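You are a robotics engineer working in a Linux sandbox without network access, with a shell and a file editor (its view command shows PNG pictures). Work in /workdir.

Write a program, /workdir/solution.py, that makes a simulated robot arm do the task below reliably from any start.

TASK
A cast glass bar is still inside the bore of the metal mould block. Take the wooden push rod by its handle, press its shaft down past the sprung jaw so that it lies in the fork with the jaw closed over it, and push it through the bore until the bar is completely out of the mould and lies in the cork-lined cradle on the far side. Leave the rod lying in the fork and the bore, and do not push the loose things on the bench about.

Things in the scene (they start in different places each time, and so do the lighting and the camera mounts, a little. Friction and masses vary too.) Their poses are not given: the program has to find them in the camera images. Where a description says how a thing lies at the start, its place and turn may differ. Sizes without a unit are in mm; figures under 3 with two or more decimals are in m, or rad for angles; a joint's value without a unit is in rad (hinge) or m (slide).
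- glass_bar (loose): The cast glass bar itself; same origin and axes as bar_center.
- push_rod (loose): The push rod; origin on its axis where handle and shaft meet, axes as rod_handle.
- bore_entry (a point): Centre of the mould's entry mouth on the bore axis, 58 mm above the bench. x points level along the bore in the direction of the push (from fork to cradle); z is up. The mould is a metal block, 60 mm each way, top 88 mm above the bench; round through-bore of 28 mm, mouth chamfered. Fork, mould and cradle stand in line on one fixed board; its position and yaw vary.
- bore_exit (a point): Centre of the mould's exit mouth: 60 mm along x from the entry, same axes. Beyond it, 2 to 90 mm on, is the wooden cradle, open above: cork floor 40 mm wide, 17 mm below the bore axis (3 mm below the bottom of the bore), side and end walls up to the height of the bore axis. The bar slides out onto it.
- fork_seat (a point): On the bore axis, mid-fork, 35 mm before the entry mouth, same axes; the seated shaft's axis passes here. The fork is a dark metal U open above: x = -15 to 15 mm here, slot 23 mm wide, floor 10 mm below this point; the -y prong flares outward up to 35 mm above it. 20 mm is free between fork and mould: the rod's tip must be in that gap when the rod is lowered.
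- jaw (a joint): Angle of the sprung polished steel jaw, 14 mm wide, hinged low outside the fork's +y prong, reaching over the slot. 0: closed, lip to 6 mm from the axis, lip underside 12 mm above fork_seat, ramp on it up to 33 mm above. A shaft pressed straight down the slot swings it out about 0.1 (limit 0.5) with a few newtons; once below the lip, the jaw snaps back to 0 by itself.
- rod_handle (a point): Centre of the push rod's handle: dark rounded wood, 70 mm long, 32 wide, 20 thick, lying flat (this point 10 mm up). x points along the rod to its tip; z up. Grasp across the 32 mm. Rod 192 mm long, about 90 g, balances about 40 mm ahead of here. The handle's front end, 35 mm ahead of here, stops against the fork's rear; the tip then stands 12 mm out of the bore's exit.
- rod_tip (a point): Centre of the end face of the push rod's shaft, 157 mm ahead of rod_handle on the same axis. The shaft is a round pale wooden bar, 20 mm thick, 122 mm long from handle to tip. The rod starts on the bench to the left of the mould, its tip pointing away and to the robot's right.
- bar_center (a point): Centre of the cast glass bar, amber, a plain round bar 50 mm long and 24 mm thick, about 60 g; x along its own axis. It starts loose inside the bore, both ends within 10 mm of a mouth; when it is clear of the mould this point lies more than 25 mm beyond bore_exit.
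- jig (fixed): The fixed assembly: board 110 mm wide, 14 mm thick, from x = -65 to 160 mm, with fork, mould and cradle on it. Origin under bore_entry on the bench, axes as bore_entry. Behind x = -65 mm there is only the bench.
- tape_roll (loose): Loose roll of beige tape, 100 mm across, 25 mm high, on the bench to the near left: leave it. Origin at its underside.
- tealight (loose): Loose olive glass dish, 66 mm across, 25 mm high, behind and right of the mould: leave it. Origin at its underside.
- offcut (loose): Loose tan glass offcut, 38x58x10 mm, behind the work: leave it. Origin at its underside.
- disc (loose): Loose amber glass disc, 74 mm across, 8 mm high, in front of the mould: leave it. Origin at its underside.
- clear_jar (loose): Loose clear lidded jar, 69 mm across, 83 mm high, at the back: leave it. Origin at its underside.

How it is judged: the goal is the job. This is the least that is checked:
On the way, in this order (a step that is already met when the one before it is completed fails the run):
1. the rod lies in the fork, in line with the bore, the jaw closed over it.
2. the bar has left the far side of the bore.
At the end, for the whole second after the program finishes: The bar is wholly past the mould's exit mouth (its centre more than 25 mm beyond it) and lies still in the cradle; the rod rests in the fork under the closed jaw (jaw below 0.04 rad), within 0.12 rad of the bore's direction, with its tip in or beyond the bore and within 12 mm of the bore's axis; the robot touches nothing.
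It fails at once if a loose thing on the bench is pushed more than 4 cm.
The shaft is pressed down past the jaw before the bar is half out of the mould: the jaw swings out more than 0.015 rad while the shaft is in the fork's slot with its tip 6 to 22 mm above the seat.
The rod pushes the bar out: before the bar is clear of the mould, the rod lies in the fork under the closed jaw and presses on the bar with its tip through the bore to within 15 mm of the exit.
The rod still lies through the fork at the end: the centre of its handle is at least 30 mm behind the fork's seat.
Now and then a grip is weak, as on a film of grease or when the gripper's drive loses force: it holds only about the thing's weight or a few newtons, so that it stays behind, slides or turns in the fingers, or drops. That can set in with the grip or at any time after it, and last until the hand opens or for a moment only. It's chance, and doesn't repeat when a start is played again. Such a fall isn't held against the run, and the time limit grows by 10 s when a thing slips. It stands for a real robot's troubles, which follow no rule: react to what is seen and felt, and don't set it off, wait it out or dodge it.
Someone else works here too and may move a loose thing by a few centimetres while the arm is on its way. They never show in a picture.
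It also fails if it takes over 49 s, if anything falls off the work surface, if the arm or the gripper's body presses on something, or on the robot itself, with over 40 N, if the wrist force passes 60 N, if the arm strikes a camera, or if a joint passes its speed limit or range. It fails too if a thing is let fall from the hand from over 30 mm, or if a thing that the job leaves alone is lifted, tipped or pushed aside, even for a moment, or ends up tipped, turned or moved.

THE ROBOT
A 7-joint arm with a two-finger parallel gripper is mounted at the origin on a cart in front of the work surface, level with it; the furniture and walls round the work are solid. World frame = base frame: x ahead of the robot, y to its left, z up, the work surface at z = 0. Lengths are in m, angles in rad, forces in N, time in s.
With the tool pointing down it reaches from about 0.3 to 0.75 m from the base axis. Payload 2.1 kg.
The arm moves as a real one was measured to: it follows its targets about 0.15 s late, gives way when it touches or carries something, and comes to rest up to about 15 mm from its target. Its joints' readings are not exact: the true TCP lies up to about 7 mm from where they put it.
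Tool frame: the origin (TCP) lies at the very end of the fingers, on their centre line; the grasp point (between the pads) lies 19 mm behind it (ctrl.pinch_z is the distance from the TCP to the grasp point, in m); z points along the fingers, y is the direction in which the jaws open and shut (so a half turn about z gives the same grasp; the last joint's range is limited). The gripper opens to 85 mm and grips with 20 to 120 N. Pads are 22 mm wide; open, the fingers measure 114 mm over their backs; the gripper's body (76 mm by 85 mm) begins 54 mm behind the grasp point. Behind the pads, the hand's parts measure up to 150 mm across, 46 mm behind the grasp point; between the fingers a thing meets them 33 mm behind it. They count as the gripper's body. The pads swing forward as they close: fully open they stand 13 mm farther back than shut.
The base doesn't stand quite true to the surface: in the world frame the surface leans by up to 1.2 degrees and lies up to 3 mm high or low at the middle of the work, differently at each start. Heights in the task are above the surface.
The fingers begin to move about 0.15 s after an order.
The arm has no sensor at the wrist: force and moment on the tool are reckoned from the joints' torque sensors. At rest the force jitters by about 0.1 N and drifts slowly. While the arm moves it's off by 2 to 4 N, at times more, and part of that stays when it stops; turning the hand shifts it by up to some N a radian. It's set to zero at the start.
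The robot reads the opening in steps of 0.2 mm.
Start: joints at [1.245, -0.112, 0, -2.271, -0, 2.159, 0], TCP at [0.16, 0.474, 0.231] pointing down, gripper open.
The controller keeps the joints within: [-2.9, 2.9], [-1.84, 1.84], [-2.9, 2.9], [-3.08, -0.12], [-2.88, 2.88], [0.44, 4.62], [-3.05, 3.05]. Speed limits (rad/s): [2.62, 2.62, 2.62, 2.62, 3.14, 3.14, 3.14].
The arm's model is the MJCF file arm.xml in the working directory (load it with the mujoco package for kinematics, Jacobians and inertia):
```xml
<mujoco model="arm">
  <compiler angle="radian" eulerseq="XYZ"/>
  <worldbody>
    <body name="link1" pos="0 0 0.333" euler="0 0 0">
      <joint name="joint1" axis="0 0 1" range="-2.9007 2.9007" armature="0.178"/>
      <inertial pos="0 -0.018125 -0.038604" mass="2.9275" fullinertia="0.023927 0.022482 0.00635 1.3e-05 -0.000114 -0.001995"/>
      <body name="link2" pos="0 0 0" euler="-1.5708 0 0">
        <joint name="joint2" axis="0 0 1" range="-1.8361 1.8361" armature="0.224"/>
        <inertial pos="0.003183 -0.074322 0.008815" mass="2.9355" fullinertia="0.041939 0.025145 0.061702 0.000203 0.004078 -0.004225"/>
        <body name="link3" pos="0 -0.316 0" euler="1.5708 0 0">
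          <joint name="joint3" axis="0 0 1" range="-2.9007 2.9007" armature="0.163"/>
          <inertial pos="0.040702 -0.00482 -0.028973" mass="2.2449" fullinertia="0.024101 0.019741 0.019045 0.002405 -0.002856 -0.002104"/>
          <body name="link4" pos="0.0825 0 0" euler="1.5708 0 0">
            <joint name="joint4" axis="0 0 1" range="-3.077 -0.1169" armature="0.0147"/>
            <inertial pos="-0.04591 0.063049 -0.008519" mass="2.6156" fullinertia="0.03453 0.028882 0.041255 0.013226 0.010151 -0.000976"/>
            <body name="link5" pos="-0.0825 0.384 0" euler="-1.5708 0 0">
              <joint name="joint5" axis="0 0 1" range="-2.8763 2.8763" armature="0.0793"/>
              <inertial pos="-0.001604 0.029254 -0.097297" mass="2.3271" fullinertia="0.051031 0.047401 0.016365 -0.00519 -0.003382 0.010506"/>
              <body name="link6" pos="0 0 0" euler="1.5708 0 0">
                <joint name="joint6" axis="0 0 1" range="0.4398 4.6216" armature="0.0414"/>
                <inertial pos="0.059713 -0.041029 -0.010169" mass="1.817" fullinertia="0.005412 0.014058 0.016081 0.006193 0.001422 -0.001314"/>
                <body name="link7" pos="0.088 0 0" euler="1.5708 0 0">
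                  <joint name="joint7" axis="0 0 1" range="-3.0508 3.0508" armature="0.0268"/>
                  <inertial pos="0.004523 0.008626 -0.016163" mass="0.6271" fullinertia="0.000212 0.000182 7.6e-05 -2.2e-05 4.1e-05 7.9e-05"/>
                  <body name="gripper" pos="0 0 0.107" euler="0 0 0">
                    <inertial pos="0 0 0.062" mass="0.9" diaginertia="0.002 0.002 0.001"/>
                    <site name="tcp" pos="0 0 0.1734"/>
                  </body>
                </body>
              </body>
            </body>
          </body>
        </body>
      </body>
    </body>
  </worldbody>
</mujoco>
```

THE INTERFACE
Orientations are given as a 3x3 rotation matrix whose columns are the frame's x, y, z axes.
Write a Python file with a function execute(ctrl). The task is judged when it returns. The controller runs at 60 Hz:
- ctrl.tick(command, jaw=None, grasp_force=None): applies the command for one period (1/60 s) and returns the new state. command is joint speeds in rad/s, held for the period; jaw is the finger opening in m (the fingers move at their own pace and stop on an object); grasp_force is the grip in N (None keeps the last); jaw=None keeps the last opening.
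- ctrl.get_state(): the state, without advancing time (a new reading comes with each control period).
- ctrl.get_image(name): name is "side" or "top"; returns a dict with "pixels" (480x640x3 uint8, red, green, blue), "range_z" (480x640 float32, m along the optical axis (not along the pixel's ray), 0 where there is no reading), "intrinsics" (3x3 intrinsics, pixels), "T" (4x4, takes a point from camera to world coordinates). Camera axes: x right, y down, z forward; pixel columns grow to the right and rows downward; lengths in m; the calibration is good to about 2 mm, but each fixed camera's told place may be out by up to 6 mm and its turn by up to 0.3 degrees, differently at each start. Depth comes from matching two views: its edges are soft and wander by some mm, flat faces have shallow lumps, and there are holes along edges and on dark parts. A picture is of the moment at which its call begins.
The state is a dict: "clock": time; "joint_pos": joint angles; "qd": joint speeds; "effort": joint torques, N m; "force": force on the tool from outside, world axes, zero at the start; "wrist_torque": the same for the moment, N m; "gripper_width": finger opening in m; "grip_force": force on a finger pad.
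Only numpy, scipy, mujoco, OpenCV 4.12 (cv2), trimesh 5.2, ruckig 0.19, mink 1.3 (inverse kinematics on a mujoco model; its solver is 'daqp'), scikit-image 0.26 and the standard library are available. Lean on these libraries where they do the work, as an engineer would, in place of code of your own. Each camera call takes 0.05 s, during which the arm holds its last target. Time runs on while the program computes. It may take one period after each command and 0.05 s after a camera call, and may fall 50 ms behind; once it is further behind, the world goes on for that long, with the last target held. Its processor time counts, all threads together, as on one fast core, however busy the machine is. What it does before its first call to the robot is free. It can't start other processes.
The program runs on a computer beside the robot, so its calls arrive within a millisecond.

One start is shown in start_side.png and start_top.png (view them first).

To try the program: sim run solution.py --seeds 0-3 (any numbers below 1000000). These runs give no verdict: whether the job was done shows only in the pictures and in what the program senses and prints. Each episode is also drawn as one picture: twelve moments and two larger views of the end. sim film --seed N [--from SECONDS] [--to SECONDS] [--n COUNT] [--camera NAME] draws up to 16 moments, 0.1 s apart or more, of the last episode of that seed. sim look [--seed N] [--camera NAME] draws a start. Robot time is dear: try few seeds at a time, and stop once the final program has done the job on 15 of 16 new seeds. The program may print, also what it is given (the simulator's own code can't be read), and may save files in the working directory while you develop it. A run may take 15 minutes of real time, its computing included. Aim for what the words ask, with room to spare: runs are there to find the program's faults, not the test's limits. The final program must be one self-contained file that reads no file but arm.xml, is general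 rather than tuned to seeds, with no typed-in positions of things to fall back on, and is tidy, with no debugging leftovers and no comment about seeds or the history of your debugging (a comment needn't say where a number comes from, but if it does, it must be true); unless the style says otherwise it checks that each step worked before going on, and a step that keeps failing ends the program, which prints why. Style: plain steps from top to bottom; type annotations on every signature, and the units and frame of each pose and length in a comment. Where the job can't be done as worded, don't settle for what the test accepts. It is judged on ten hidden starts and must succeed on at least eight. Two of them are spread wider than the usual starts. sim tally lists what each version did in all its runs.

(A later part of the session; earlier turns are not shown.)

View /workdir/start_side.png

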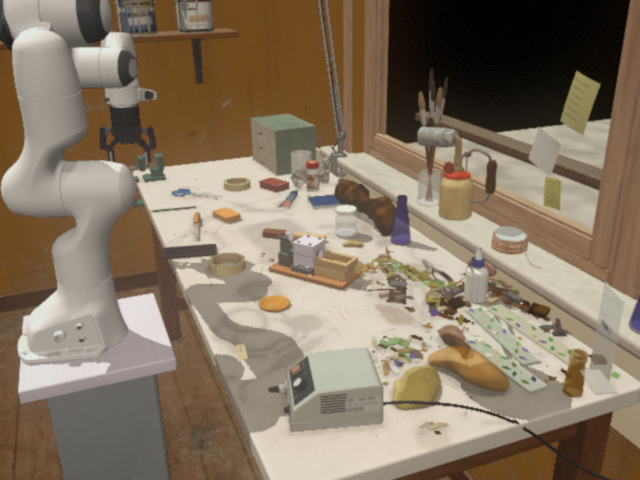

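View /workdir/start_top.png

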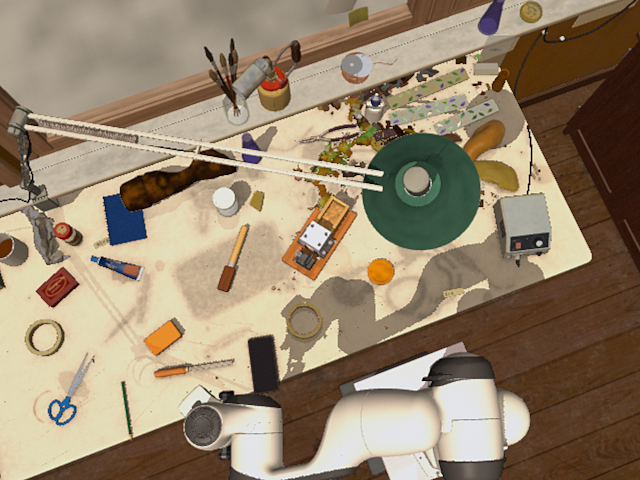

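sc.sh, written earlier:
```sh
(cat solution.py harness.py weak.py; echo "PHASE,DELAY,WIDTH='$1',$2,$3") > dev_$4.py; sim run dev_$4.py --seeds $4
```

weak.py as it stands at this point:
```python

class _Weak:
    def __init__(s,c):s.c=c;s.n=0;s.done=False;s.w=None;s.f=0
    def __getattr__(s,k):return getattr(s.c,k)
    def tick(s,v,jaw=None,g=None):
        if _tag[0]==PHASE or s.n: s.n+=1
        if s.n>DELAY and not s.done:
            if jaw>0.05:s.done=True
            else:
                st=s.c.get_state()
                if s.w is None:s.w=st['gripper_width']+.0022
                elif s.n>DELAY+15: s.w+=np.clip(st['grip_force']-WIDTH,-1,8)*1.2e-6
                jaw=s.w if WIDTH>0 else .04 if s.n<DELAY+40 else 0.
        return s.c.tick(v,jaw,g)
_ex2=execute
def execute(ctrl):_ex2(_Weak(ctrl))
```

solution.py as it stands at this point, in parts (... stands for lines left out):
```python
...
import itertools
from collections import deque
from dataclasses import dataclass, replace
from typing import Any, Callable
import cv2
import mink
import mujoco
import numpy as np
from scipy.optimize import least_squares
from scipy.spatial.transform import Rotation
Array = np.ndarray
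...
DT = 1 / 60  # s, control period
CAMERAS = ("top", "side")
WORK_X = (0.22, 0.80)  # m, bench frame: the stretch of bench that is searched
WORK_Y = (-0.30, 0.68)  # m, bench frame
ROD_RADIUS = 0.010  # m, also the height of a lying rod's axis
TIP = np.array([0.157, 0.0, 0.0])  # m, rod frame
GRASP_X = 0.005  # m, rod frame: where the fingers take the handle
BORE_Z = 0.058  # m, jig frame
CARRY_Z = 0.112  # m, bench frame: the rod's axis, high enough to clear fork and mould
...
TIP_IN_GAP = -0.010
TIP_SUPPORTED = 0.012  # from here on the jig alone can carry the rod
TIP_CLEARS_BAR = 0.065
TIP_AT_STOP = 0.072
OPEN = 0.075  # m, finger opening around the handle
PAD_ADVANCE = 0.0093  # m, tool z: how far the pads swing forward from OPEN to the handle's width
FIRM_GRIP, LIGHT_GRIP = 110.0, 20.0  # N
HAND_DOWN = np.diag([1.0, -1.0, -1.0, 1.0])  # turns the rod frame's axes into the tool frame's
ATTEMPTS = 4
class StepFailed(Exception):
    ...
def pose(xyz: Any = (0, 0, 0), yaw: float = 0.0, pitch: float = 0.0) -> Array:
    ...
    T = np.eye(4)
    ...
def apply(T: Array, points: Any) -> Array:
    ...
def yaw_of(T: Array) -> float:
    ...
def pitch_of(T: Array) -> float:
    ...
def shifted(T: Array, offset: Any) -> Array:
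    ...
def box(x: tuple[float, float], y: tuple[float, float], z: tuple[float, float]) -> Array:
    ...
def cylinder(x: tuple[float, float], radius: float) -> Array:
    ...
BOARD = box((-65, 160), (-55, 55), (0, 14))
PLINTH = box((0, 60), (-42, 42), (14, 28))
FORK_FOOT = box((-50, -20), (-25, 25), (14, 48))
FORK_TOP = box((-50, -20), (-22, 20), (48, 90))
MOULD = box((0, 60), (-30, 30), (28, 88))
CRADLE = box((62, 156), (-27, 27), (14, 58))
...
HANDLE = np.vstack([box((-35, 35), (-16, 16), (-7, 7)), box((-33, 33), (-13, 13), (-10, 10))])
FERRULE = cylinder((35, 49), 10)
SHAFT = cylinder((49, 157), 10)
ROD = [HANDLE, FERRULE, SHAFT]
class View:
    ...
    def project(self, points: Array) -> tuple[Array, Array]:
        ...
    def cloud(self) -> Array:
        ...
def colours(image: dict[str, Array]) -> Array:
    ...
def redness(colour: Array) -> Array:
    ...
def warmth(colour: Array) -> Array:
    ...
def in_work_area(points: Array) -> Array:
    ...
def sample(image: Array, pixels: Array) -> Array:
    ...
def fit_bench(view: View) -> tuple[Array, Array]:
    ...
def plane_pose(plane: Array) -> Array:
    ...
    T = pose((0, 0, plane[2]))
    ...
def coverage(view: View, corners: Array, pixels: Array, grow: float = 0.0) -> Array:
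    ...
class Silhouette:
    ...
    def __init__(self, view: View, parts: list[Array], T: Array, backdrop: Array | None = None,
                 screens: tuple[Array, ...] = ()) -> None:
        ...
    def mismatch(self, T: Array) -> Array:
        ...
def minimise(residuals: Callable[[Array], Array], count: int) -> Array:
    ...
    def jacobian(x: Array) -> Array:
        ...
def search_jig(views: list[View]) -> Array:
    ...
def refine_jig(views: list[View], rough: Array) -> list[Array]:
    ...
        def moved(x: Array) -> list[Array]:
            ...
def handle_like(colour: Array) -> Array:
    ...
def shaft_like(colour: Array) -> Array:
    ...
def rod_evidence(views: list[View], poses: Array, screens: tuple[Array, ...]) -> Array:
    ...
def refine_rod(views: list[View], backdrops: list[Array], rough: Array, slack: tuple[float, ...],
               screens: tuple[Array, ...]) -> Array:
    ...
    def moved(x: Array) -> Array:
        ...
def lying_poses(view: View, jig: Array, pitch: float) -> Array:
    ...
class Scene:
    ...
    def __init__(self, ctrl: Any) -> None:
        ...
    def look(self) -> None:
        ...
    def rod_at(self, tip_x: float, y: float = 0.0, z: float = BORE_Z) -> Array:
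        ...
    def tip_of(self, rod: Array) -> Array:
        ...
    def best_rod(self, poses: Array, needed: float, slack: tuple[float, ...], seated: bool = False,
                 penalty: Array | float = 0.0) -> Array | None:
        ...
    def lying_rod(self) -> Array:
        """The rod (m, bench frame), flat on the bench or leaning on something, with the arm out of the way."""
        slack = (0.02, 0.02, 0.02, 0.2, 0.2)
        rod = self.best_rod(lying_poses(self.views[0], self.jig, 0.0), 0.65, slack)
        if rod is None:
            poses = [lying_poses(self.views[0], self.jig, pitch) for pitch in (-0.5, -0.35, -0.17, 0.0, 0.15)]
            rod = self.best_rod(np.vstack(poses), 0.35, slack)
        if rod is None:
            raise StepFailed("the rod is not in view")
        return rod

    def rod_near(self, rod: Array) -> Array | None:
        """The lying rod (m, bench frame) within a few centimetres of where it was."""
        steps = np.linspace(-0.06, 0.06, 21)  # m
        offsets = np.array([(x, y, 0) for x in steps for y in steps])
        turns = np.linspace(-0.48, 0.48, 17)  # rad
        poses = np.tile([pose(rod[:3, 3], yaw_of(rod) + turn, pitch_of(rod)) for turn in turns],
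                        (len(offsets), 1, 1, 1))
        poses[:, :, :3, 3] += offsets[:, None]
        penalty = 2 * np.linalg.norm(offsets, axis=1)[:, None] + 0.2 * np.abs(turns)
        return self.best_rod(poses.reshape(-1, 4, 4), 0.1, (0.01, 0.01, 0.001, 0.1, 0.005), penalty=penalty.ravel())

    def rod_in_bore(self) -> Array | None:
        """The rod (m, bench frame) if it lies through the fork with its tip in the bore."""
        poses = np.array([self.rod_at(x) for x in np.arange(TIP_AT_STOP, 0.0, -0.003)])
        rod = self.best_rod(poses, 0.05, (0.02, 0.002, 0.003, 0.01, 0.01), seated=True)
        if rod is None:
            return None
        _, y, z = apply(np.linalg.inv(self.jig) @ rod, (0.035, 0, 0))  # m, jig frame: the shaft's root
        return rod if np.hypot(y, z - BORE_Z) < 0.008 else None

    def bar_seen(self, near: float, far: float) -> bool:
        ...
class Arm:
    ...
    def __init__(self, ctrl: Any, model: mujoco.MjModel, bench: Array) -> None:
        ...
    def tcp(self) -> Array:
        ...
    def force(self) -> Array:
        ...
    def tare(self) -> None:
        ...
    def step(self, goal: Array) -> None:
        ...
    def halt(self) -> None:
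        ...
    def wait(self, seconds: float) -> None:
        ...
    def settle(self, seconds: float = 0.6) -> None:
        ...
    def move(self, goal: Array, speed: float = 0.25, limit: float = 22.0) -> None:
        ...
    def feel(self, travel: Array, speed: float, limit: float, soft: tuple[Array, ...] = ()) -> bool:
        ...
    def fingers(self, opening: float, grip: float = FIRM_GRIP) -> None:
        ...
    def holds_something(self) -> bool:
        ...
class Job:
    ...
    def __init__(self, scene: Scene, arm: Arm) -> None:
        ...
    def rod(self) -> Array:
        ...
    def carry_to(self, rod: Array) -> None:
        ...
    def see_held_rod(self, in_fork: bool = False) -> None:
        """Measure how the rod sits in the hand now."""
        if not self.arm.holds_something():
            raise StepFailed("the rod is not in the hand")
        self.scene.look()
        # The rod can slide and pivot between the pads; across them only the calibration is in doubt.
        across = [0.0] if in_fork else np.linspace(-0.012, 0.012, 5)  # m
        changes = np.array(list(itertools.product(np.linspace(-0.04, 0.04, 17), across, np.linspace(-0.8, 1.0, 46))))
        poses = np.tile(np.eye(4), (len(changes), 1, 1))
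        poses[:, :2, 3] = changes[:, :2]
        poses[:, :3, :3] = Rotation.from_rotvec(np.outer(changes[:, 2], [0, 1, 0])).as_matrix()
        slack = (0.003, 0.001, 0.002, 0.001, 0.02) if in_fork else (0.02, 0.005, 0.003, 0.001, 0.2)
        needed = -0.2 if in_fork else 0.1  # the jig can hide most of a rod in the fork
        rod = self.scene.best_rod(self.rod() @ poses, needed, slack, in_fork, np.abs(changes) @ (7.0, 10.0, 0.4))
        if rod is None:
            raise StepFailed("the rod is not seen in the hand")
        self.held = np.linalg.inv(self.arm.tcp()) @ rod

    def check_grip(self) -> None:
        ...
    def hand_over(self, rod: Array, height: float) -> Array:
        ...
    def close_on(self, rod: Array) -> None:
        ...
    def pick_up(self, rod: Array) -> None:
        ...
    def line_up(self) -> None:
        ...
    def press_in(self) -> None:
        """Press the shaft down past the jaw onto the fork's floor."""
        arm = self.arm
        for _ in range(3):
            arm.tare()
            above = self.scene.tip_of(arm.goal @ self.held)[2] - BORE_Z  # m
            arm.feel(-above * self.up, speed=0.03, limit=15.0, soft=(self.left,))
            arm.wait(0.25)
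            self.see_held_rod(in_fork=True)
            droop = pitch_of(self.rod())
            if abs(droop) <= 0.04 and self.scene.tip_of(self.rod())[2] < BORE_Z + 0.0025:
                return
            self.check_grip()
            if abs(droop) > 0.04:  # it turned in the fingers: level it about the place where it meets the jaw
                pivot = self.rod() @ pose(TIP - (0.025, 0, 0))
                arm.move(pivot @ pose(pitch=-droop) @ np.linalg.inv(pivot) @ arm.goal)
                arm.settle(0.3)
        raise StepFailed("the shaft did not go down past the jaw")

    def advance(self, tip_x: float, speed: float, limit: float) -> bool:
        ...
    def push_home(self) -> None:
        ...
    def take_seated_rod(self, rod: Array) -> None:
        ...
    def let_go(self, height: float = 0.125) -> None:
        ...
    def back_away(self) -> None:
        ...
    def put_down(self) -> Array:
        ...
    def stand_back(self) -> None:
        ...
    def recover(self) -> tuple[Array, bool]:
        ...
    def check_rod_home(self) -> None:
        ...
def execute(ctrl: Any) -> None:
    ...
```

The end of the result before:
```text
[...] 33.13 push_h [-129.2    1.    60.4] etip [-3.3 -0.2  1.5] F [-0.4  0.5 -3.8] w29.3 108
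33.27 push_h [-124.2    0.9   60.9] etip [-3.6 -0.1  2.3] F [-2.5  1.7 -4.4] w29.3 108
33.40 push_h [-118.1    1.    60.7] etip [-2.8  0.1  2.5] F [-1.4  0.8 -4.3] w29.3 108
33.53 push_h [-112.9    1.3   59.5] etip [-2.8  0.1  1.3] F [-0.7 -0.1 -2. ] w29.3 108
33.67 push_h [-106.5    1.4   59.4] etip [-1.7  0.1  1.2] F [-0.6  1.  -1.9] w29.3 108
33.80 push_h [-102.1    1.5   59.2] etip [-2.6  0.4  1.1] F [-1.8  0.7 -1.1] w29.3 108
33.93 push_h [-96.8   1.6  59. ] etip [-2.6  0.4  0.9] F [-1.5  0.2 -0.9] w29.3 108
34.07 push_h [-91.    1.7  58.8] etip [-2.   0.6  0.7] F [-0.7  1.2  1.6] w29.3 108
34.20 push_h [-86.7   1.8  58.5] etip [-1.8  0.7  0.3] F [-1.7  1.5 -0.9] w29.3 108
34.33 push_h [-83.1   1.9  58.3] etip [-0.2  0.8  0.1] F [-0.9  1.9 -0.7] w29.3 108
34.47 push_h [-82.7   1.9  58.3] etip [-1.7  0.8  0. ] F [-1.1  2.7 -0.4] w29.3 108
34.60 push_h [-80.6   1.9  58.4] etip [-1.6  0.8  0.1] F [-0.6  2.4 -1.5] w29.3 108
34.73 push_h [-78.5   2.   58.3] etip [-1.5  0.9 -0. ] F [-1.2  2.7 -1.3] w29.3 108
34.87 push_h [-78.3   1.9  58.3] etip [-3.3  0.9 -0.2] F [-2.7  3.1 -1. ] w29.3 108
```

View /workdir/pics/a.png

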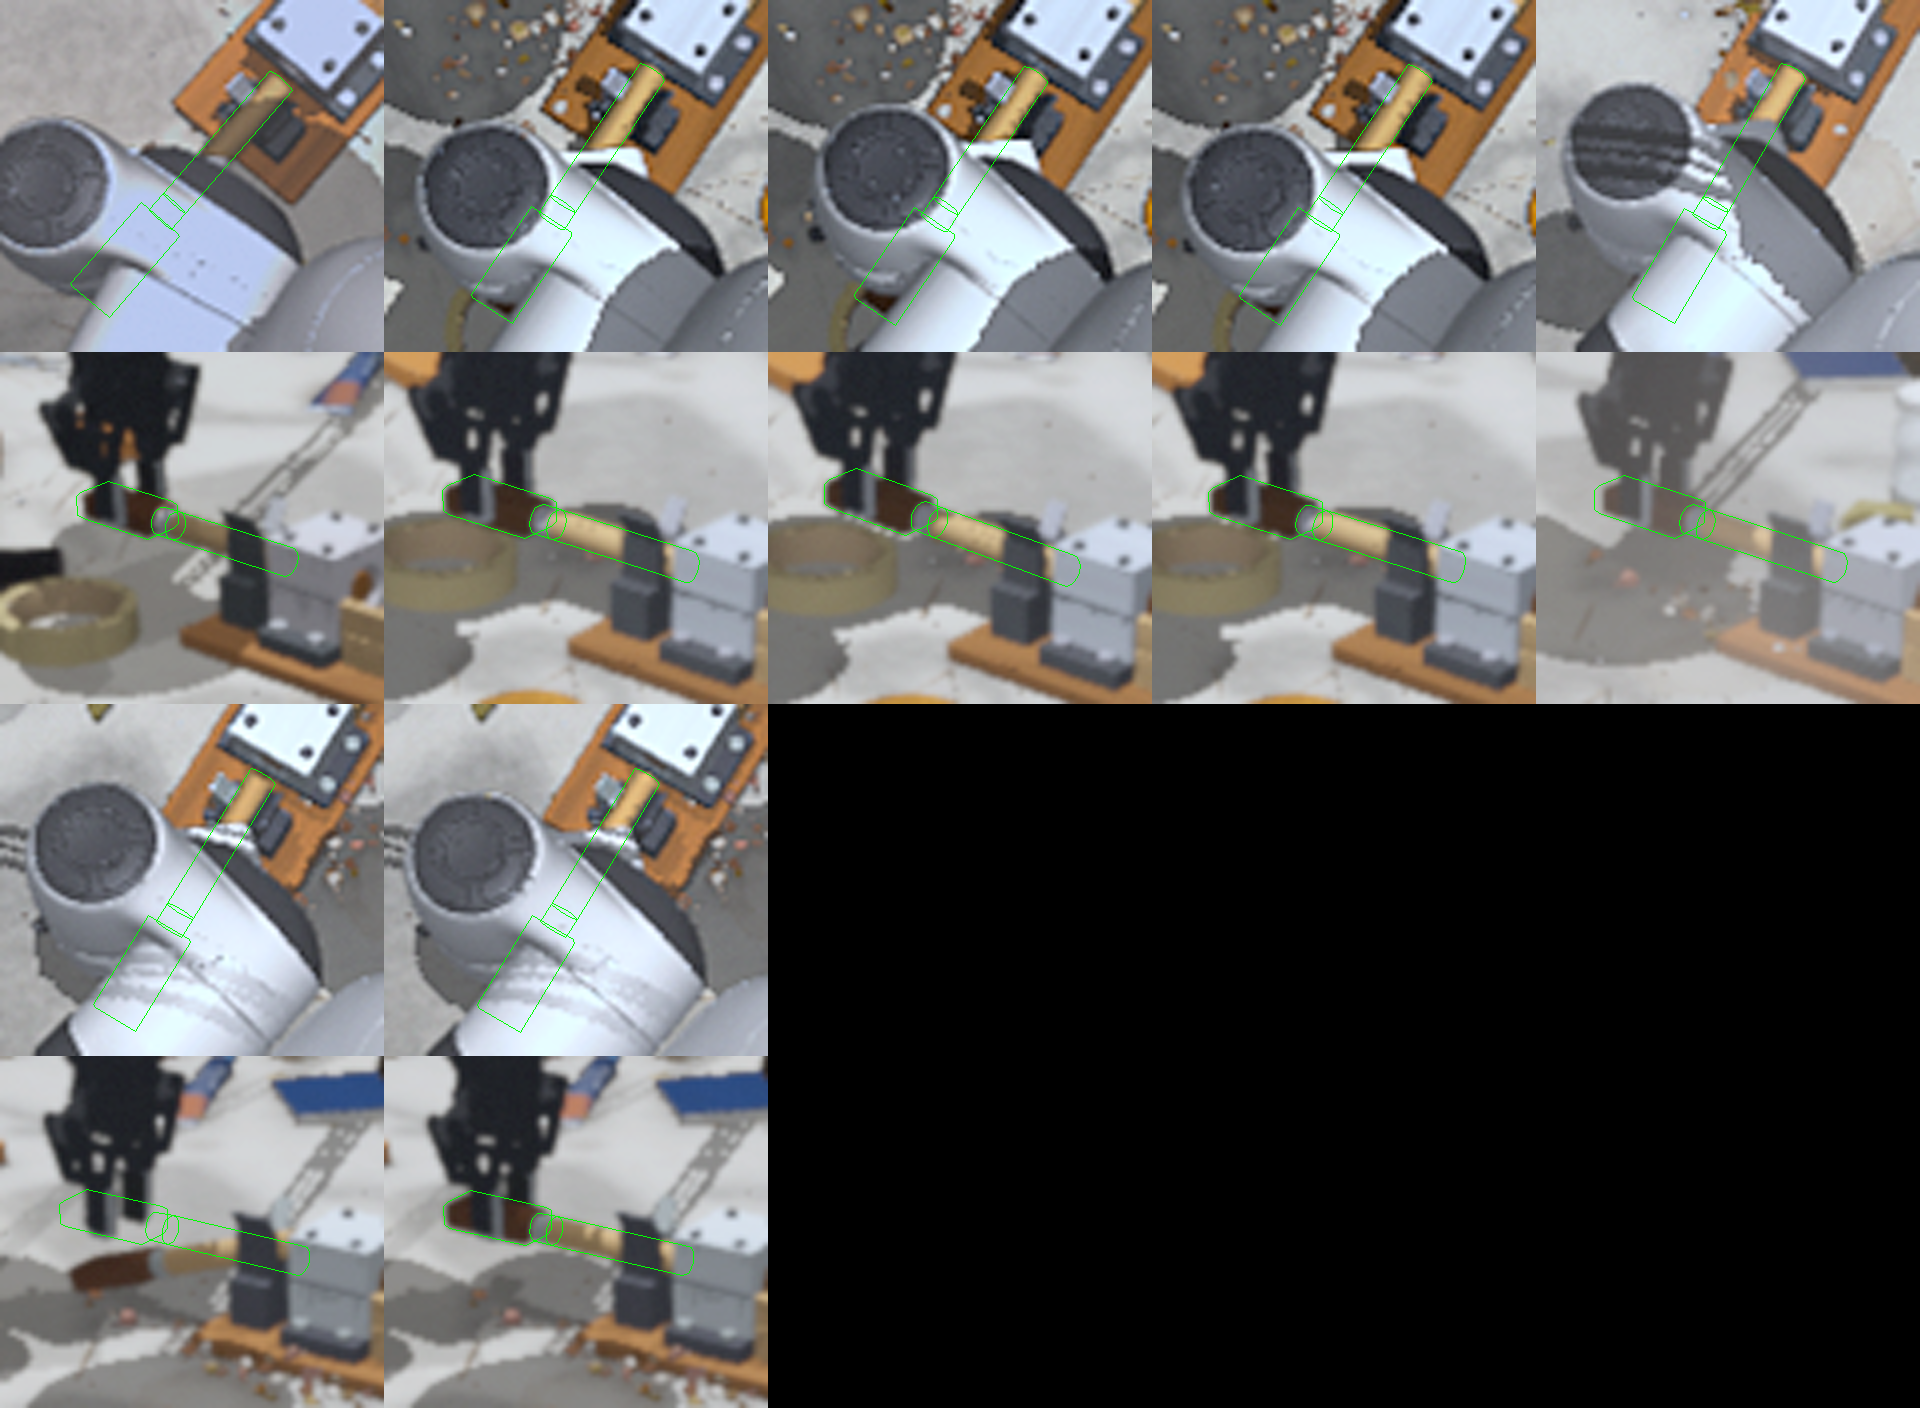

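```bash
cd /workdir; rm logs/*; python - <<'E'
s=open('/workdir/solution.py').read()
def rep(a,b):
    global s
    assert s.count(a)==1,a
    s=s.replace(a,b)
a=s.index("        # The rod can slide and pivot between");b=s.index("        if rod is None:\n            raise StepFailed(\"the rod is not seen in the hand")
s=s[:a]+"        rod = self.scene.rod_in_fork(self.rod()) if in_fork else self.scene.rod_in_hand(self.rod())\n"+s[b:]
rep("    def rod_in_bore(",'''    def rod_in_hand(self, expected: Array) -> Array | None:
        """The carried rod (m, bench frame), which may have slid or pivoted from its expected pose."""
        changes = np.array(list(itertools.product(  # x (m), y (m) and pitch (rad), rod frame
            np.linspace(-0.04, 0.04, 17), np.linspace(-0.012, 0.012, 5), np.linspace(-0.8, 1.0, 46))))
        poses = np.tile(np.eye(4), (len(changes), 1, 1))
        poses[:, :2, 3] = changes[:, :2]
        poses[:, :3, :3] = Rotation.from_rotvec(np.outer(changes[:, 2], [0, 1, 0])).as_matrix()
        return self.best_rod(expected @ poses, 0.1, (0.02, 0.005, 0.003, 0.001, 0.2),
                             penalty=np.abs(changes) @ (7.0, 10.0, 0.4))

    def rod_in_fork(self, expected: Array) -> Array | None:
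        """The held rod (m, bench frame) after pressing: the jig hides much of it, and it can only have pivoted."""
        return self.best_rod(expected[None], -0.15, (0.001, 0.001, 0.001, 0.001, 0.03), seated=True)

    def rod_in_bore(''')
rep("poses.reshape(-1, 4, 4), 0.1, (0.01,","poses.reshape(-1, 4, 4), 0.0, (0.01,")
rep("(poses, 0.05, (0.02, 0.002","(poses, 0.02, (0.02, 0.002")
rep("if abs(droop) <= 0.04 and self.scene.tip_of(self.rod())[2] < BORE_Z + 0.0025:","if abs(droop) <= 0.04 and -0.008 < self.scene.tip_of(self.rod())[2] - BORE_Z < 0.003:")
rep("speed=0.03, limit=15.0","speed=0.03, limit=11.0")
open('/workdir/solution.py','w').write(s)
E
cat solution.py; awk 'length>120' solution.py
sed -i 's/if WIDTH>0 else/if WIDTH>0 and (st["grip_force"]>.05 or s.n<DELAY+15) else 0. if WIDTH>0 else/' weak.py
sh sc.sh press_in 40 3 16 > o1 & sh sc.sh close_on 30 1.5 17 >o2 & (cat solution.py harness.py > dev.py; sim run dev.py --seeds 18-21 >o3) ; wait; cat o1 o2 o3
```

```text
"""Push a cast glass bar out of its mould with the push rod.

Units are metres, radians, newtons and seconds unless a comment says otherwise. A pose is a 4x4 matrix.
  world frame: the robot's base.
  bench frame: the world frame, leant and raised so that the bench top is z = 0.
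  jig frame:   on the bench under the bore's entry; x along the push, z up.
  rod frame:   at the centre of the handle; x towards the tip, z up when the rod lies flat.
  tool frame:  at the TCP; z along the fingers, y across the jaws.
"""
import itertools
from collections import deque
from dataclasses import dataclass, replace
from typing import Any, Callable

import cv2
import mink
import mujoco
import numpy as np
from scipy.optimize import least_squares
from scipy.spatial.transform import Rotation

Array = np.ndarray
cv2.setNumThreads(1)

DT = 1 / 60  # s, control period
CAMERAS = ("top", "side")
WORK_X = (0.22, 0.80)  # m, bench frame: the stretch of bench that is searched
WORK_Y = (-0.30, 0.68)  # m, bench frame

ROD_RADIUS = 0.010  # m, also the height of a lying rod's axis
TIP = np.array([0.157, 0.0, 0.0])  # m, rod frame
GRASP_X = 0.005  # m, rod frame: where the fingers take the handle
BORE_Z = 0.058  # m, jig frame
CARRY_Z = 0.112  # m, bench frame: the rod's axis, high enough to clear fork and mould
# Places of the rod's tip along the bore: m, jig frame.
TIP_IN_GAP = -0.010
TIP_SUPPORTED = 0.012  # from here on the jig alone can carry the rod
TIP_CLEARS_BAR = 0.065
TIP_AT_STOP = 0.072

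OPEN = 0.075  # m, finger opening around the handle
PAD_ADVANCE = 0.0093  # m, tool z: how far the pads swing forward from OPEN to the handle's width
FIRM_GRIP, LIGHT_GRIP = 110.0, 20.0  # N
HAND_DOWN = np.diag([1.0, -1.0, -1.0, 1.0])  # turns the rod frame's axes into the tool frame's
ATTEMPTS = 4


class StepFailed(Exception):
    """A step did not work; the message says why."""


# ---------------------------------------------------------------- geometry

def pose(xyz: Any = (0, 0, 0), yaw: float = 0.0, pitch: float = 0.0) -> Array:
    """Pose from a position (m), a yaw (rad) and a pitch (rad, positive lowers the x axis)."""
    T = np.eye(4)
    T[:3, :3] = Rotation.from_euler("ZY", [yaw, pitch]).as_matrix()
    T[:3, 3] = xyz
    return T


def apply(T: Array, points: Any) -> Array:
    """Points (m) given in the frame T, expressed in T's parent frame."""
    return np.asarray(points) @ T[:3, :3].T + T[:3, 3]


def yaw_of(T: Array) -> float:
    """Heading of a pose's x axis in its parent frame, rad."""
    return float(np.arctan2(T[1, 0], T[0, 0]))


def pitch_of(T: Array) -> float:
    """How far a pose's x axis points below level in its parent frame, rad."""
    return float(-np.arcsin(np.clip(T[2, 0], -1, 1)))


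def shifted(T: Array, offset: Any) -> Array:
    """The pose T moved by an offset (m) in its parent frame."""
    return pose(offset) @ T


def box(x: tuple[float, float], y: tuple[float, float], z: tuple[float, float]) -> Array:
    """Corners (m) of a box whose extents are given in mm."""
    return np.array(list(itertools.product(x, y, z))) / 1000


def cylinder(x: tuple[float, float], radius: float) -> Array:
    """Rim points (m) of a cylinder along x whose sizes are given in mm."""
    turn = np.linspace(0, 2 * np.pi, 16, endpoint=False)
    return np.array([(end, radius * np.cos(a), radius * np.sin(a)) for end in x for a in turn]) / 1000


# Corners of convex parts: m, jig frame.
BOARD = box((-65, 160), (-55, 55), (0, 14))
PLINTH = box((0, 60), (-42, 42), (14, 28))
FORK_FOOT = box((-50, -20), (-25, 25), (14, 48))
FORK_TOP = box((-50, -20), (-22, 20), (48, 90))
MOULD = box((0, 60), (-30, 30), (28, 88))
CRADLE = box((62, 156), (-27, 27), (14, 58))
# Corners of convex parts: m, rod frame.
HANDLE = np.vstack([box((-35, 35), (-16, 16), (-7, 7)), box((-33, 33), (-13, 13), (-10, 10))])
FERRULE = cylinder((35, 49), 10)
SHAFT = cylinder((49, 157), 10)
ROD = [HANDLE, FERRULE, SHAFT]


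# ---------------------------------------------------------------- pictures

@dataclass
class View:
    """One camera picture, placed in the bench frame."""
    T: Array  # camera pose, bench frame, m
    K: Array  # intrinsics, pixels
    depth: Array  # m along the optical axis, 0 where unknown
    colour: Array  # red, green, blue as shares of the bare bench's

    def project(self, points: Array) -> tuple[Array, Array]:
        """Pixels (column, row) and depths (m) of points in the bench frame (m)."""
        local = (points - self.T[:3, 3]) @ self.T[:3, :3]
        return (local @ self.K.T)[..., :2] / local[..., 2:], local[..., 2]

    def cloud(self) -> Array:
        """The point (m, bench frame) seen at each pixel; NaN where there is no depth."""
        rows, cols = np.indices(self.depth.shape)
        rays = np.dstack([cols, rows, np.ones_like(rows)]) @ np.linalg.inv(self.K).T
        return apply(self.T, rays * np.where(self.depth > 0, self.depth, np.nan)[..., None])


def colours(image: dict[str, Array]) -> Array:
    """A camera picture's red, green and blue, lifted off zero so that their ratios exist."""
    return image["pixels"] + np.float32(4)


def redness(colour: Array) -> Array:
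    """Log of red over green: zero on the bench, in light or shadow, and positive on wood."""
    return np.log(colour[..., 0] / colour[..., 1])


def warmth(colour: Array) -> Array:
    """Log of red over blue: like redness, but stronger on pale wood."""
    return np.log(colour[..., 0] / colour[..., 2])


def in_work_area(points: Array) -> Array:
    """Which points (m, bench frame) are over the reachable stretch of bench."""
    x, y = points[..., 0], points[..., 1]
    return (x > WORK_X[0]) & (x < WORK_X[1]) & (y > WORK_Y[0]) & (y < WORK_Y[1])


def sample(image: Array, pixels: Array) -> Array:
    """Image values at the nearest pixels (column, row)."""
    cols = np.clip(np.rint(pixels[..., 0]).astype(int), 0, image.shape[1] - 1)
    rows = np.clip(np.rint(pixels[..., 1]).astype(int), 0, image.shape[0] - 1)
    return image[rows, cols]


def fit_bench(view: View) -> tuple[Array, Array]:
    """The bench's plane z = a x + b y + c as (a, b, c in m), and its colour, in the view's frame."""
    cloud = view.cloud()
    near = in_work_area(cloud) & (np.abs(cloud[..., 2]) < 0.03) & (cloud[..., 0] > 0.3)
    colour = np.median(view.colour[near], axis=0)
    points = cloud[near & (np.abs(redness(view.colour / colour)) < 0.04)]
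    basis = np.c_[points[:, :2], np.ones(len(points))]
    keep = np.ones(len(points), bool)
    for band in (0.015, 0.010, 0.008, 0.008, 0.008):  # m
        plane = np.linalg.lstsq(basis[keep], points[keep, 2], rcond=None)[0]
        keep = np.abs(basis @ plane - points[:, 2]) < band
    return plane, colour


def plane_pose(plane: Array) -> Array:
    """Pose (m) of the frame that lies in the plane z = a x + b y + c, in the plane's own parent frame."""
    T = pose((0, 0, plane[2]))
    T[:3, :3] = Rotation.from_rotvec([plane[1], -plane[0], 0]).as_matrix()
    return T


def coverage(view: View, corners: Array, pixels: Array, grow: float = 0.0) -> Array:
    """Share of each pixel covered by the convex hull of corners (m, bench frame), grown by some pixels."""
    hull = cv2.convexHull(view.project(corners)[0].astype(np.float32))[:, 0]
    edges = np.roll(hull, -1, axis=0) - hull
    normals = np.c_[edges[:, 1], -edges[:, 0]] / (np.linalg.norm(edges, axis=1, keepdims=True) + 1e-9)
    outside = (normals @ pixels.T - (normals * hull).sum(1)[:, None]).max(0) - grow
    return 0.5 - 0.5 * np.tanh(outside / 0.9)


class Silhouette:
    """Compares the warmth of a model made of convex parts with that of one picture."""

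    def __init__(self, view: View, parts: list[Array], T: Array, backdrop: Array | None = None,
                 screens: tuple[Array, ...] = ()) -> None:
        """parts: in the frame T (m, bench frame), in drawing order; screens: things in front (m, bench frame)."""
        self.view, self.parts = view, parts
        region = np.zeros(view.depth.shape, np.uint8)
        for part in parts:
            cv2.fillConvexPoly(region, cv2.convexHull(np.int32(view.project(apply(T, part))[0].round())), 1)
        nearest = view.project(apply(T, np.vstack(parts)))[1].min()
        blocked = np.uint8((view.depth > 0) & (view.depth < nearest - 0.04))
        region = cv2.dilate(region, np.ones((11, 11))) > cv2.dilate(blocked, np.ones((7, 7)))
        pixels = np.argwhere(region)[:, ::-1].astype(np.float32)
        for screen in screens:
            pixels = pixels[coverage(view, screen, pixels, grow=2.0) < 0.5]
        self.pixels = pixels
        self.seen = sample(view.colour, pixels)
        self.behind = np.ones_like(self.seen) if backdrop is None else sample(backdrop, pixels)
        self.owner = np.full(len(pixels), -1)
        for index, part in enumerate(parts):
            self.owner[coverage(view, apply(T, part), pixels) > 0.6] = index
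        self.paints = [np.median(self.seen[self.owner == index], axis=0) if (self.owner == index).any()
                       else np.ones(3) for index in range(len(parts))]

    def mismatch(self, T: Array) -> Array:
        """Warmth drawn less warmth seen, per pixel, with the model at T (m, bench frame)."""
        drawn = self.behind
        for part, paint in zip(self.parts, self.paints):
            drawn = drawn + coverage(self.view, apply(T, part), self.pixels)[:, None] * (paint - drawn)
        return warmth(drawn) - warmth(self.seen)


def minimise(residuals: Callable[[Array], Array], count: int) -> Array:
    """Robust fit of count small corrections (m or rad), starting from zero."""
    def jacobian(x: Array) -> Array:
        here = residuals(x)
        return np.stack([(residuals(x + step) - here) / 2e-4 for step in 2e-4 * np.eye(count)], axis=1)

    return least_squares(residuals, np.zeros(count), jacobian, loss="soft_l1", f_scale=0.1,
                         x_scale="jac", ftol=1e-3, max_nfev=10).x


# ---------------------------------------------------------------- finding the jig

def search_jig(views: list[View]) -> Array:
    """Rough pose of the jig (m, bench frame), from the heights and colours of its upper faces."""
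    faces = [  # x span, y span, height (mm) and redness range of each face
        ((8, 52), (-22, 22), 88, (-0.3, 0.06)), ((-45, -25), (-18, -14), 75, (-0.3, 0.06)),
        ((-45, -25), (14, 18), 75, (-0.3, 0.06)), ((75, 145), (-22, 22), 52, (0.07, 0.35)),
        ((-58, 150), (-50, -46), 14, (0.2, 0.7)), ((-58, 150), (46, 50), 14, (0.2, 0.7)),
        ((-61, -57), (-45, 45), 14, (0.2, 0.7))]
    spots = np.array([(x / 1000, y / 1000, z / 1000, *reds) for xs, ys, z, reds in faces
                      for x in np.linspace(*xs, 4) for y in np.linspace(*ys, 3)])
    clouds = [view.cloud() for view in views]
    tops = np.vstack([c[in_work_area(c) & (np.abs(c[..., 2] - 0.088) < 0.008) & (redness(v.colour) < 0.06)]
                      for c, v in zip(clouds, views)])
    centres = np.unique(np.round(tops[:, :2] / 0.008), axis=0) * 0.008
    if not len(centres):
        raise StepFailed("nothing as high as the mould is in view")
    reds = [redness(view.colour) for view in views]
    best_score, best = 0.0, np.eye(4)
    for yaw in np.arange(-np.pi, np.pi, 0.1):
        origins = np.c_[centres, np.zeros(len(centres))] - apply(pose(yaw=yaw), (0.03, 0, 0))
        points = origins[:, None] + apply(pose(yaw=yaw), spots[:, :3])
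        score = np.zeros(len(origins))
        for view, cloud, red in zip(views, clouds, reds):
            pixels = view.project(points)[0]
            level = np.abs(sample(cloud[..., 2], pixels) - spots[:, 2]) < 0.015
            seen = sample(red, pixels)
            score += (level & (seen > spots[:, 3]) & (seen < spots[:, 4])).mean(1) / len(views)
        if score.max() > best_score:
            best_score, best = score.max(), pose(origins[score.argmax()], yaw)
    if best_score < 0.25:
        raise StepFailed("the jig is not in view")
    return best


def refine_jig(views: list[View], rough: Array) -> list[Array]:
    """The jig's pose (m, bench frame) as each camera has it: one heading, but a position apiece."""
    poses = [rough] * len(views)
    for _ in range(3):
        models = []
        for view, T in zip(views, poses):
            eye = apply(np.linalg.inv(T), view.T[:3, 3])
            upright = sorted([PLINTH, MOULD, FORK_FOOT, FORK_TOP, CRADLE], key=lambda p: -abs(p[:, 0].mean() - eye[0]))
            models.append(Silhouette(view, [BOARD, *upright], T))

        def moved(x: Array) -> list[Array]:
            return [T @ pose((x[1 + 2 * i], x[2 + 2 * i], 0), x[0]) for i, T in enumerate(poses)]

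        poses = moved(minimise(lambda x: np.concatenate([m.mismatch(T) for m, T in zip(models, moved(x))]),
                               1 + 2 * len(views)))
    return poses


# ---------------------------------------------------------------- finding the rod

def handle_like(colour: Array) -> Array:
    """Which colours are those of the dark handle."""
    return (redness(colour) > 0.10) & (colour[..., 1] < 0.52)


def shaft_like(colour: Array) -> Array:
    """Which colours are those of the pale shaft."""
    red, warm = redness(colour), warmth(colour)
    return (red > -0.08) & (red < 0.28) & (warm > 0.17) & (warm < 0.95)


def rod_evidence(views: list[View], poses: Array, screens: tuple[Array, ...]) -> Array:
    """Evidence for the rod at each pose (m, bench frame), summed over the views.

    A view gives 0.6 for a perfect match, -0.4 for bare bench and 0 for a place that it cannot see.
    screens: convex things that hide the rod (m, bench frame).
    """
    along = np.r_[np.linspace(-0.028, 0.028, 5), 0.042, np.linspace(0.056, 0.150, 9), 0.168]  # m, rod frame
    weights = np.r_[np.full(5, 0.06), 0.1, np.full(9, 0.06), 0.06]
    axis = poses[:, None, :3, 3] + along[:, None] * poses[:, None, :3, 0]
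    evidence = np.zeros(len(poses))
    for view in views:
        across = np.cross(poses[:, :3, 0], poses[:, :3, 3] - view.T[:3, 3])
        across = (0.021 * across / np.linalg.norm(across, axis=1, keepdims=True))[:, None]
        pixels, depths = view.project(axis)
        colour, seen_depth = sample(view.colour, pixels), sample(view.depth, pixels)
        warm = warmth(colour)
        flanks = [warmth(sample(view.colour, view.project(axis[:, 6:15] + side * across)[0])) for side in (1, -1)]
        shaft = shaft_like(colour[:, 6:15]) * np.mean([np.abs(flank - warm[:, 6:15]) > 0.13 for flank in flanks], 0)
        handle = handle_like(colour[:, :5])
        match = np.c_[handle, (warm[:, 5] < 0.15) & handle[:, 4], shaft, (warm[:, 15] < 0.15) * shaft[:, 8]]
        hidden = (seen_depth > 0) & (seen_depth < depths - 0.05)
        hidden |= (colour[..., 1] < 0.4) & (redness(colour) < 0.10) & (warm < 0.17)  # the black fingers
        for screen in screens:
            hidden |= coverage(view, screen, pixels.reshape(-1, 2), grow=2.0).reshape(hidden.shape) > 0.5
        evidence += np.where(hidden, 0.0, match - 0.4) @ weights
< truncated lines 321-651 >
... = rod, self.scene.rod_near(rod)
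                if rod is None:
                    raise StepFailed("the rod is no longer where it was")
                if np.abs(apply(rod, [0 * TIP, TIP]) - apply(before, [0 * TIP, TIP])).max() < 0.008:
                    rod = before
                    break
        arm.move(self.hand_over(rod, 0.010))
        arm.settle(0.25)
        if flat:
            arm.tare()
            touched = arm.feel(-0.038 * self.up, speed=0.025, limit=7.0)
            if not touched or arm.goal[2, 3] > 0.006:
                raise StepFailed("the fingers did not come down on the bench beside the handle")
            self.grasp_z = arm.goal[2, 3] + PAD_ADVANCE + 0.002
        arm.move(self.hand_over(rod, self.grasp_z))
        arm.settle(0.3)
        self.close_on(rod)
        self.carry_to(shifted(self.rod(), 0.035 * self.up))
        self.see_held_rod()
        self.check_grip()

    def line_up(self) -> None:
        """Bring the rod over the fork, in line with the bore, with its tip over the gap."""
        rod = self.rod()
        self.arm.move(shifted(self.arm.goal, max(CARRY_Z - rod[2, 3], 0.0) * self.up))
        self.carry_to(self.scene.rod_at(TIP_IN_GAP, y=0.085, z=CARRY_Z))  # beside the board
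        self.see_held_rod()
        self.check_grip()
        wanted = self.scene.rod_at(TIP_IN_GAP, z=CARRY_Z - 0.004)
        for _ in range(4):
            self.carry_to(wanted)
            self.see_held_rod()
            self.check_grip()
            if np.all(np.abs(self.scene.tip_of(self.rod()) - self.scene.tip_of(wanted)) < (0.0025, 0.002, 0.003)):
                return
        raise StepFailed("the rod would not stay in line with the fork")

    def press_in(self) -> None:
        """Press the shaft down past the jaw onto the fork's floor."""
        arm = self.arm
        for _ in range(3):
            arm.tare()
            above = self.scene.tip_of(arm.goal @ self.held)[2] - BORE_Z  # m
            arm.feel(-above * self.up, speed=0.03, limit=11.0, soft=(self.left,))
            arm.wait(0.25)
            self.see_held_rod(in_fork=True)
            droop = pitch_of(self.rod())
            if abs(droop) <= 0.04 and -0.008 < self.scene.tip_of(self.rod())[2] - BORE_Z < 0.003:
                return
            self.check_grip()
            if abs(droop) > 0.04:  # it turned in the fingers: level it about the place where it meets the jaw
                pivot = self.rod() @ pose(TIP - (0.025, 0, 0))
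                arm.move(pivot @ pose(pitch=-droop) @ np.linalg.inv(pivot) @ arm.goal)
                arm.settle(0.3)
        raise StepFailed("the shaft did not go down past the jaw")

    def advance(self, tip_x: float, speed: float, limit: float) -> bool:
        """Slide the seated rod until its tip is at tip_x (m, jig frame); True if limit (N) stopped it."""
        travel = tip_x - self.scene.tip_of(self.arm.goal @ self.held)[0]
        return self.arm.feel(travel * self.along, speed, limit, soft=(self.left, self.up))

    def push_home(self) -> None:
        """Push the rod through the bore until its handle touches the fork."""
        arm = self.arm
        if not self.advance(TIP_AT_STOP - 0.008, speed=0.04, limit=18.0):
            load = max(-arm.force() @ self.along, 0.0)  # N
            self.advance(TIP_AT_STOP + 0.008, speed=0.015, limit=load + 5.0)
        arm.wait(0.1)
        on_handle = arm.state["gripper_width"] > 0.026
        if not (on_handle and self.scene.tip_of(self.rod())[0] > TIP_SUPPORTED):
            # Stopped at the mouth, or the fingers slid off the handle: only the bar tells how far the tip got.
            self.scene.look()
            if not (self.supported or self.scene.bar_seen(0.066, 0.080)):
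                raise StepFailed("the tip did not enter the bore")
        self.supported = True

    def take_seated_rod(self, rod: Array) -> None:
        """Grasp again a rod that lies in fork and bore at a pose (m, bench frame)."""
        hand = self.hand_over(rod, self.grasp_z)
        self.arm.move(shifted(hand, 0.07 * self.up))
        self.arm.move(hand)
        self.arm.settle()
        self.arm.tare()
        self.supported = True
        self.close_on(rod)

    def let_go(self, height: float = 0.125) -> None:
        """Open the fingers and raise the TCP to a height (m, bench frame)."""
        self.arm.fingers(OPEN)
        self.supported = False
        self.arm.move(shifted(self.arm.goal, max(height - self.arm.goal[2, 3], 0.0) * self.up), limit=35.0)

    def back_away(self) -> None:
        """Draw a badly held rod out from the fork, lengthways because of the jaw, and clear of the board."""
        x, y, _ = self.scene.tip_of(self.arm.goal @ self.taken)  # m, jig frame
        if abs(y) < 0.06 and x > -0.068:
            self.arm.tare()
            self.arm.feel((-0.068 - x) * self.along, speed=0.06, limit=20.0, soft=(self.left, self.up))
            self.arm.move(shifted(self.arm.goal, (0.09 - y) * self.left + 0.012 * self.up))

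    def put_down(self) -> Array:
        """Lay a badly held rod back on the free bench where it started; returns its pose (m, bench frame)."""
        arm, start = self.arm, self.scene.rod_start
        place = self.hand_over(pose((*start[:2, 3], ROD_RADIUS), yaw_of(start)), self.grasp_z)
        if np.linalg.norm((arm.goal - place)[:2, 3]) < 0.06:
            place = pose((*arm.goal[:2, 3], self.grasp_z), yaw_of(arm.goal)) @ HAND_DOWN
        else:
            self.back_away()
            arm.move(shifted(place, max(arm.goal[2, 3] - place[2, 3] + 0.005, 0.05) * self.up), speed=0.2)
        # A light grip lets the bench turn the rod level; backing off keeps a drooping tip from digging in.
        droop = max(pitch_of(self.rod()), 0.0)
        arm.fingers(0.0, LIGHT_GRIP)
        arm.tare()
        arm.feel(place[:3, 3] - arm.goal[:3, 3] - 0.6 * TIP[0] * (1 - np.cos(droop)) * place[:3, 0], 0.06, 15.0)
        arm.wait(0.15)
        handle = apply(arm.goal, self.taken[:3, 3])
        return pose((*handle[:2], ROD_RADIUS), yaw_of(arm.goal))

    def stand_back(self) -> None:
        """Take the empty hand out of both cameras' way and look."""
        self.arm.move(self.lookout, speed=0.3)
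        self.scene.look()

    def recover(self) -> tuple[Array, bool]:
        """Free the hand and find the rod; returns its pose (m, bench frame) and whether it is in the bore."""
        if self.arm.holds_something() and not self.supported:
            laid = self.put_down()
            self.let_go(height=0.04)
            self.scene.look()
            if (rod := self.scene.rod_near(laid)) is not None:
                return rod, False
        if self.arm.jaw != OPEN or self.arm.goal[2, 3] < CARRY_Z:
            self.let_go()
        self.stand_back()
        if (rod := self.scene.rod_in_bore()) is not None:
            return rod, True
        return self.scene.lying_rod(), False

    def check_rod_home(self) -> None:
        """Check that the released rod lies in fork and bore, its tip well past the exit."""
        self.stand_back()
        rod = self.scene.rod_in_bore()
        if rod is None:
            raise StepFailed("the rod is not lying in the fork and the bore")
        if self.scene.tip_of(rod)[0] < TIP_CLEARS_BAR:
            raise StepFailed("the rod stopped short")


def execute(ctrl: Any) -> None:
    """Do the task; a step that fails is followed by a fresh grasp, a few times at most."""
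    model = mujoco.MjModel.from_xml_path("arm.xml")
    try:
        scene = Scene(ctrl)
    except StepFailed as reason:
        print(f"Not started: {reason}.")
        return
    job = Job(scene, Arm(ctrl, model, scene.bench))
    rod, in_bore = scene.rod_start, False  # m, bench frame
    for attempt in range(1, ATTEMPTS + 1):
        try:
            if attempt > 1:
                rod, in_bore = job.recover()
            if in_bore:
                job.take_seated_rod(rod)
            else:
                job.pick_up(rod)
                job.line_up()
                job.press_in()
            job.push_home()
            job.let_go()
            job.check_rod_home()
        except StepFailed as reason:
            print(f"Attempt {attempt} failed at {job.arm.state['clock']:.1f} s: {reason}.")
            continue
        if scene.bar_seen(0.090, 0.135):
            print("Done: the bar is in the cradle and the rod lies in the fork and the bore.")
        else:
            print("Stopped: the rod is pushed home, but the bar is not seen in the cradle.")
        return
    print(f"Giving up after {ATTEMPTS} attempts.")
seed 16: ran (25.83 s, 0.98 s of it while the program computed)
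  peaks (forces smoothed over 0.04 s; joint_speed as a share of its limit): {'wrist_N': 7.94, 'joint_speed': 0.32}; upsets: ['push_rod was moved 20 mm at 1.9 s']
  printed:
    0.0  ev 1.14 tip [-102.5  192.2    7.4] yaw 0.406 pitch 0.007
    jig [ 0.54  -0.004] -0.89
    3.3 pick_up ev 0.65 tip [-88.2 204.3   8.4] yaw 0.417 pitch 0.002
    4.3 pick_up ev 0.52 tip [-88.1 204.3   8. ] yaw 0.414 pitch 0.003
    5.5 pick_up ev 0.62 tip [-87.8 204.    8.2] yaw 0.415 pitch 0.002
    10.0 close_on ev 0.67 tip [-84.7 191.5  33. ] yaw 0.418 pitch 0.049
    12.8 line_up ev 0.59 tip [ -7.5  86.1 112.6] yaw -0.003 pitch 0.000
    14.6 line_up ev 0.68 tip [-10.7  -1.7 110.8] yaw 0.000 pitch -0.002
    16.8 press_in ev 0.16 tip [-9.1  0.9 56.8] yaw 0.001 pitch -0.002
    24.2 stand_back ev 0.26 tip [72.  -0.4 56.5] yaw -0.001 pitch -0.002
    bar [0.03, 0.77]
    Done: the bar is in the cradle and the rod lies in the fork and the bore.
    logs/5402.pkl
seed 16 drawn, picture: /workdir/pics/film_25_16.png
1 run
seed 17: ran (33.43 s, 1.17 s of it while the program computed)
  peaks (forces smoothed over 0.04 s; joint_speed as a share of its limit): {'wrist_N': 18.74, 'joint_speed': 0.44}
  printed:
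    0.0  ev 1.04 tip [-274.7  207.9    7.8] yaw -0.022 pitch 0.002
    jig [0.533 0.006] -0.88
    3.5 pick_up ev 0.63 tip [-275.3  208.2    8. ] yaw -0.011 pitch 0.000
    4.9 pick_up ev 0.63 tip [-275.2  208.3    8. ] yaw -0.009 pitch -0.000
    9.2 close_on ev 0.56 tip [-276.4  204.2   38.8] yaw -0.021 pitch 0.053
    Attempt 1 failed at 9.6 s: the grip is weak.
    11.9 let_go ev 0.63 tip [-278.8  214.4    8.1] yaw -0.081 pitch 0.003
    12.7 pick_up ev 0.69 tip [-278.9  214.2    8.1] yaw -0.084 pitch 0.002
    17.0 close_on ev 0.56 tip [-279.   210.    44.1] yaw -0.081 pitch 0.008
    20.5 line_up ev 0.49 tip [-13.9  85.4 113.2] yaw 0.001 pitch -0.008
    22.4 line_up ev 0.65 tip [-10.9  -1.  109.9] yaw 0.000 pitch -0.002
    24.4 press_in ev 0.29 tip [-10.2   0.6  56.5] yaw 0.001 pitch -0.002
    31.8 stand_back ev 0.24 tip [72.3  0.4 56.9] yaw -0.001 pitch 0.004
    bar [0.23, 0.77]
    Done: the bar is in the cradle and the rod lies in the fork and the bore.
    logs/5326.pkl
seed 17 drawn, picture: /workdir/pics/film_30_17.png
1 run
seed 18: ran (26.82 s, 0.87 s of it while the program computed)
  peaks (forces smoothed over 0.04 s; joint_speed as a share of its limit): {'wrist_N': 10.12, 'joint_speed': 0.38}; upsets: ['push_rod was moved 35 mm at 2.1 s']
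  printed:
    0.0  ev 1.20 tip [-171.1  278.5    7.7] yaw 0.226 pitch 0.005
    jig [0.492 0.026] -1.05
    3.3 pick_up ev 0.74 tip [-171.9  313.1    7.6] yaw 0.226 pitch 0.001
    4.5 pick_up ev 0.78 tip [-172.   313.     7.9] yaw 0.222 pitch -0.002
    5.9 pick_up ev 0.78 tip [-172.   313.1    7.7] yaw 0.223 pitch -0.001
    10.4 close_on ev 0.66 tip [-171.8  309.    44.1] yaw 0.226 pitch 0.002
    14.0 line_up ev 0.65 tip [-10.5  83.3 113.3] yaw 0.000 pitch -0.001
    15.8 line_up ev 0.48 tip [-10.8  -0.9 109.9] yaw -0.000 pitch -0.003
    17.9 press_in ev 0.02 tip [-9.1  1.  57.3] yaw -0.001 pitch -0.012
    25.4 stand_back ev 0.25 tip [73.1 -0.3 58.6] yaw 0.001 pitch -0.006
    bar [0.0, 0.82]
    Done: the bar is in the cradle and the rod lies in the fork and the bore.
    logs/4924.pkl
seed 19: ran (25.97 s, 1.18 s of it while the program computed)
  peaks (forces smoothed over 0.04 s; joint_speed as a share of its limit): {'wrist_N': 11.86, 'joint_speed': 0.42}
  printed:
    0.0  ev 1.04 tip [-200.3  111.6    8.1] yaw -0.179 pitch -0.004
    jig [0.567 0.055] -1.06
    3.9 pick_up ev 0.66 tip [-201.2  112.3    7.7] yaw -0.174 pitch -0.002
    5.3 pick_up ev 0.66 tip [-201.1  112.2    7.7] yaw -0.174 pitch -0.002
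    9.8 close_on ev 0.56 tip [-200.6  108.2   45.5] yaw -0.178 pitch -0.006
    13.0 line_up ev 0.61 tip [-12.9  86.8 110.4] yaw 0.003 pitch 0.016
    14.8 line_up ev 0.68 tip [ -9.7  -1.7 109.9] yaw 0.003 pitch 0.000
    16.9 press_in ev 0.09 tip [-7.8  0.2 55.4] yaw -0.001 pitch 0.003
    24.4 stand_back ev 0.23 tip [72.7 -0.  54.7] yaw -0.003 pitch 0.010
    bar [0.56, 0.79]
    Done: the bar is in the cradle and the rod lies in the fork and the bore.
    logs/5665.pkl
seed 20: ran (25.81 s, 0.96 s of it while the program computed)
  peaks (forces smoothed over 0.04 s; joint_speed as a share of its limit): {'wrist_N': 9.89, 'joint_speed': 0.36}; upsets: ['push_rod was moved 26 mm at 2.0 s']
  printed:
    0.0  ev 0.67 tip [ 32.7 190.1  10. ] yaw -0.056 pitch -0.011
    jig [0.459 0.088] -0.78
    3.4 pick_up ev 0.03 tip [  7.3 183.9   9.8] yaw -0.067 pitch -0.004
    4.5 pick_up ev 0.13 tip [  5.5 186.3   8.7] yaw -0.077 pitch -0.005
    5.9 pick_up ev 0.16 tip [  5.2 186.4   8.7] yaw -0.069 pitch -0.006
    10.4 close_on ev 0.61 tip [  3.5 179.   45.5] yaw -0.069 pitch -0.018
    13.4 line_up ev 0.57 tip [-11.   83.7 113.7] yaw 0.001 pitch 0.018
    15.2 line_up ev 0.60 tip [-10.7  -0.6 110.1] yaw 0.001 pitch -0.012
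    17.2 press_in ev 0.13 tip [-9.3 -1.1 58.4] yaw 0.001 pitch -0.021
    24.3 stand_back ev 0.28 tip [71.6  0.3 56.1] yaw -0.001 pitch 0.002
    bar [0.69, 0.77]
    Done: the bar is in the cradle and the rod lies in the fork and the bore.
    logs/4589.pkl
seed 21: ran (25.31 s, 0.82 s of it while the program computed)
  peaks (forces smoothed over 0.04 s; joint_speed as a share of its limit): {'wrist_N': 10.45, 'joint_speed': 0.4}
  printed:
    0.0  ev 1.04 tip [-154.8  185.4    7.8] yaw -0.004 pitch -0.001
    jig [0.485 0.019] -1.05
    3.4 pick_up ev 0.58 tip [-155.6  185.5    7.5] yaw -0.009 pitch 0.003
    4.8 pick_up ev 0.66 tip [-155.5  185.5    7.6] yaw -0.009 pitch 0.001
    9.3 close_on ev 0.58 tip [-154.5  182.    44.9] yaw -0.004 pitch 0.004
    12.6 line_up ev 0.49 tip [-11.4  83.9 111. ] yaw 0.000 pitch 0.013
    14.4 line_up ev 0.54 tip [-11.2  -1.7 109.8] yaw -0.000 pitch -0.003
    16.5 press_in ev 0.09 tip [-9.3  0.4 57.7] yaw 0.003 pitch -0.016
    23.8 stand_back ev 0.25 tip [73.3  0.6 57.6] yaw -0.000 pitch -0.003
    bar [0.0, 0.82]
    Done: the bar is in the cradle and the rod lies in the fork and the bore.
    logs/4849.pkl
seed 18 drawn, picture: /workdir/pics/film_29_18.png
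seed 19 drawn, picture: /workdir/pics/film_29_19.png
seed 20 drawn, picture: /workdir/pics/film_29_20.png
seed 21 drawn, picture: /workdir/pics/film_29_21.png
4 run
```

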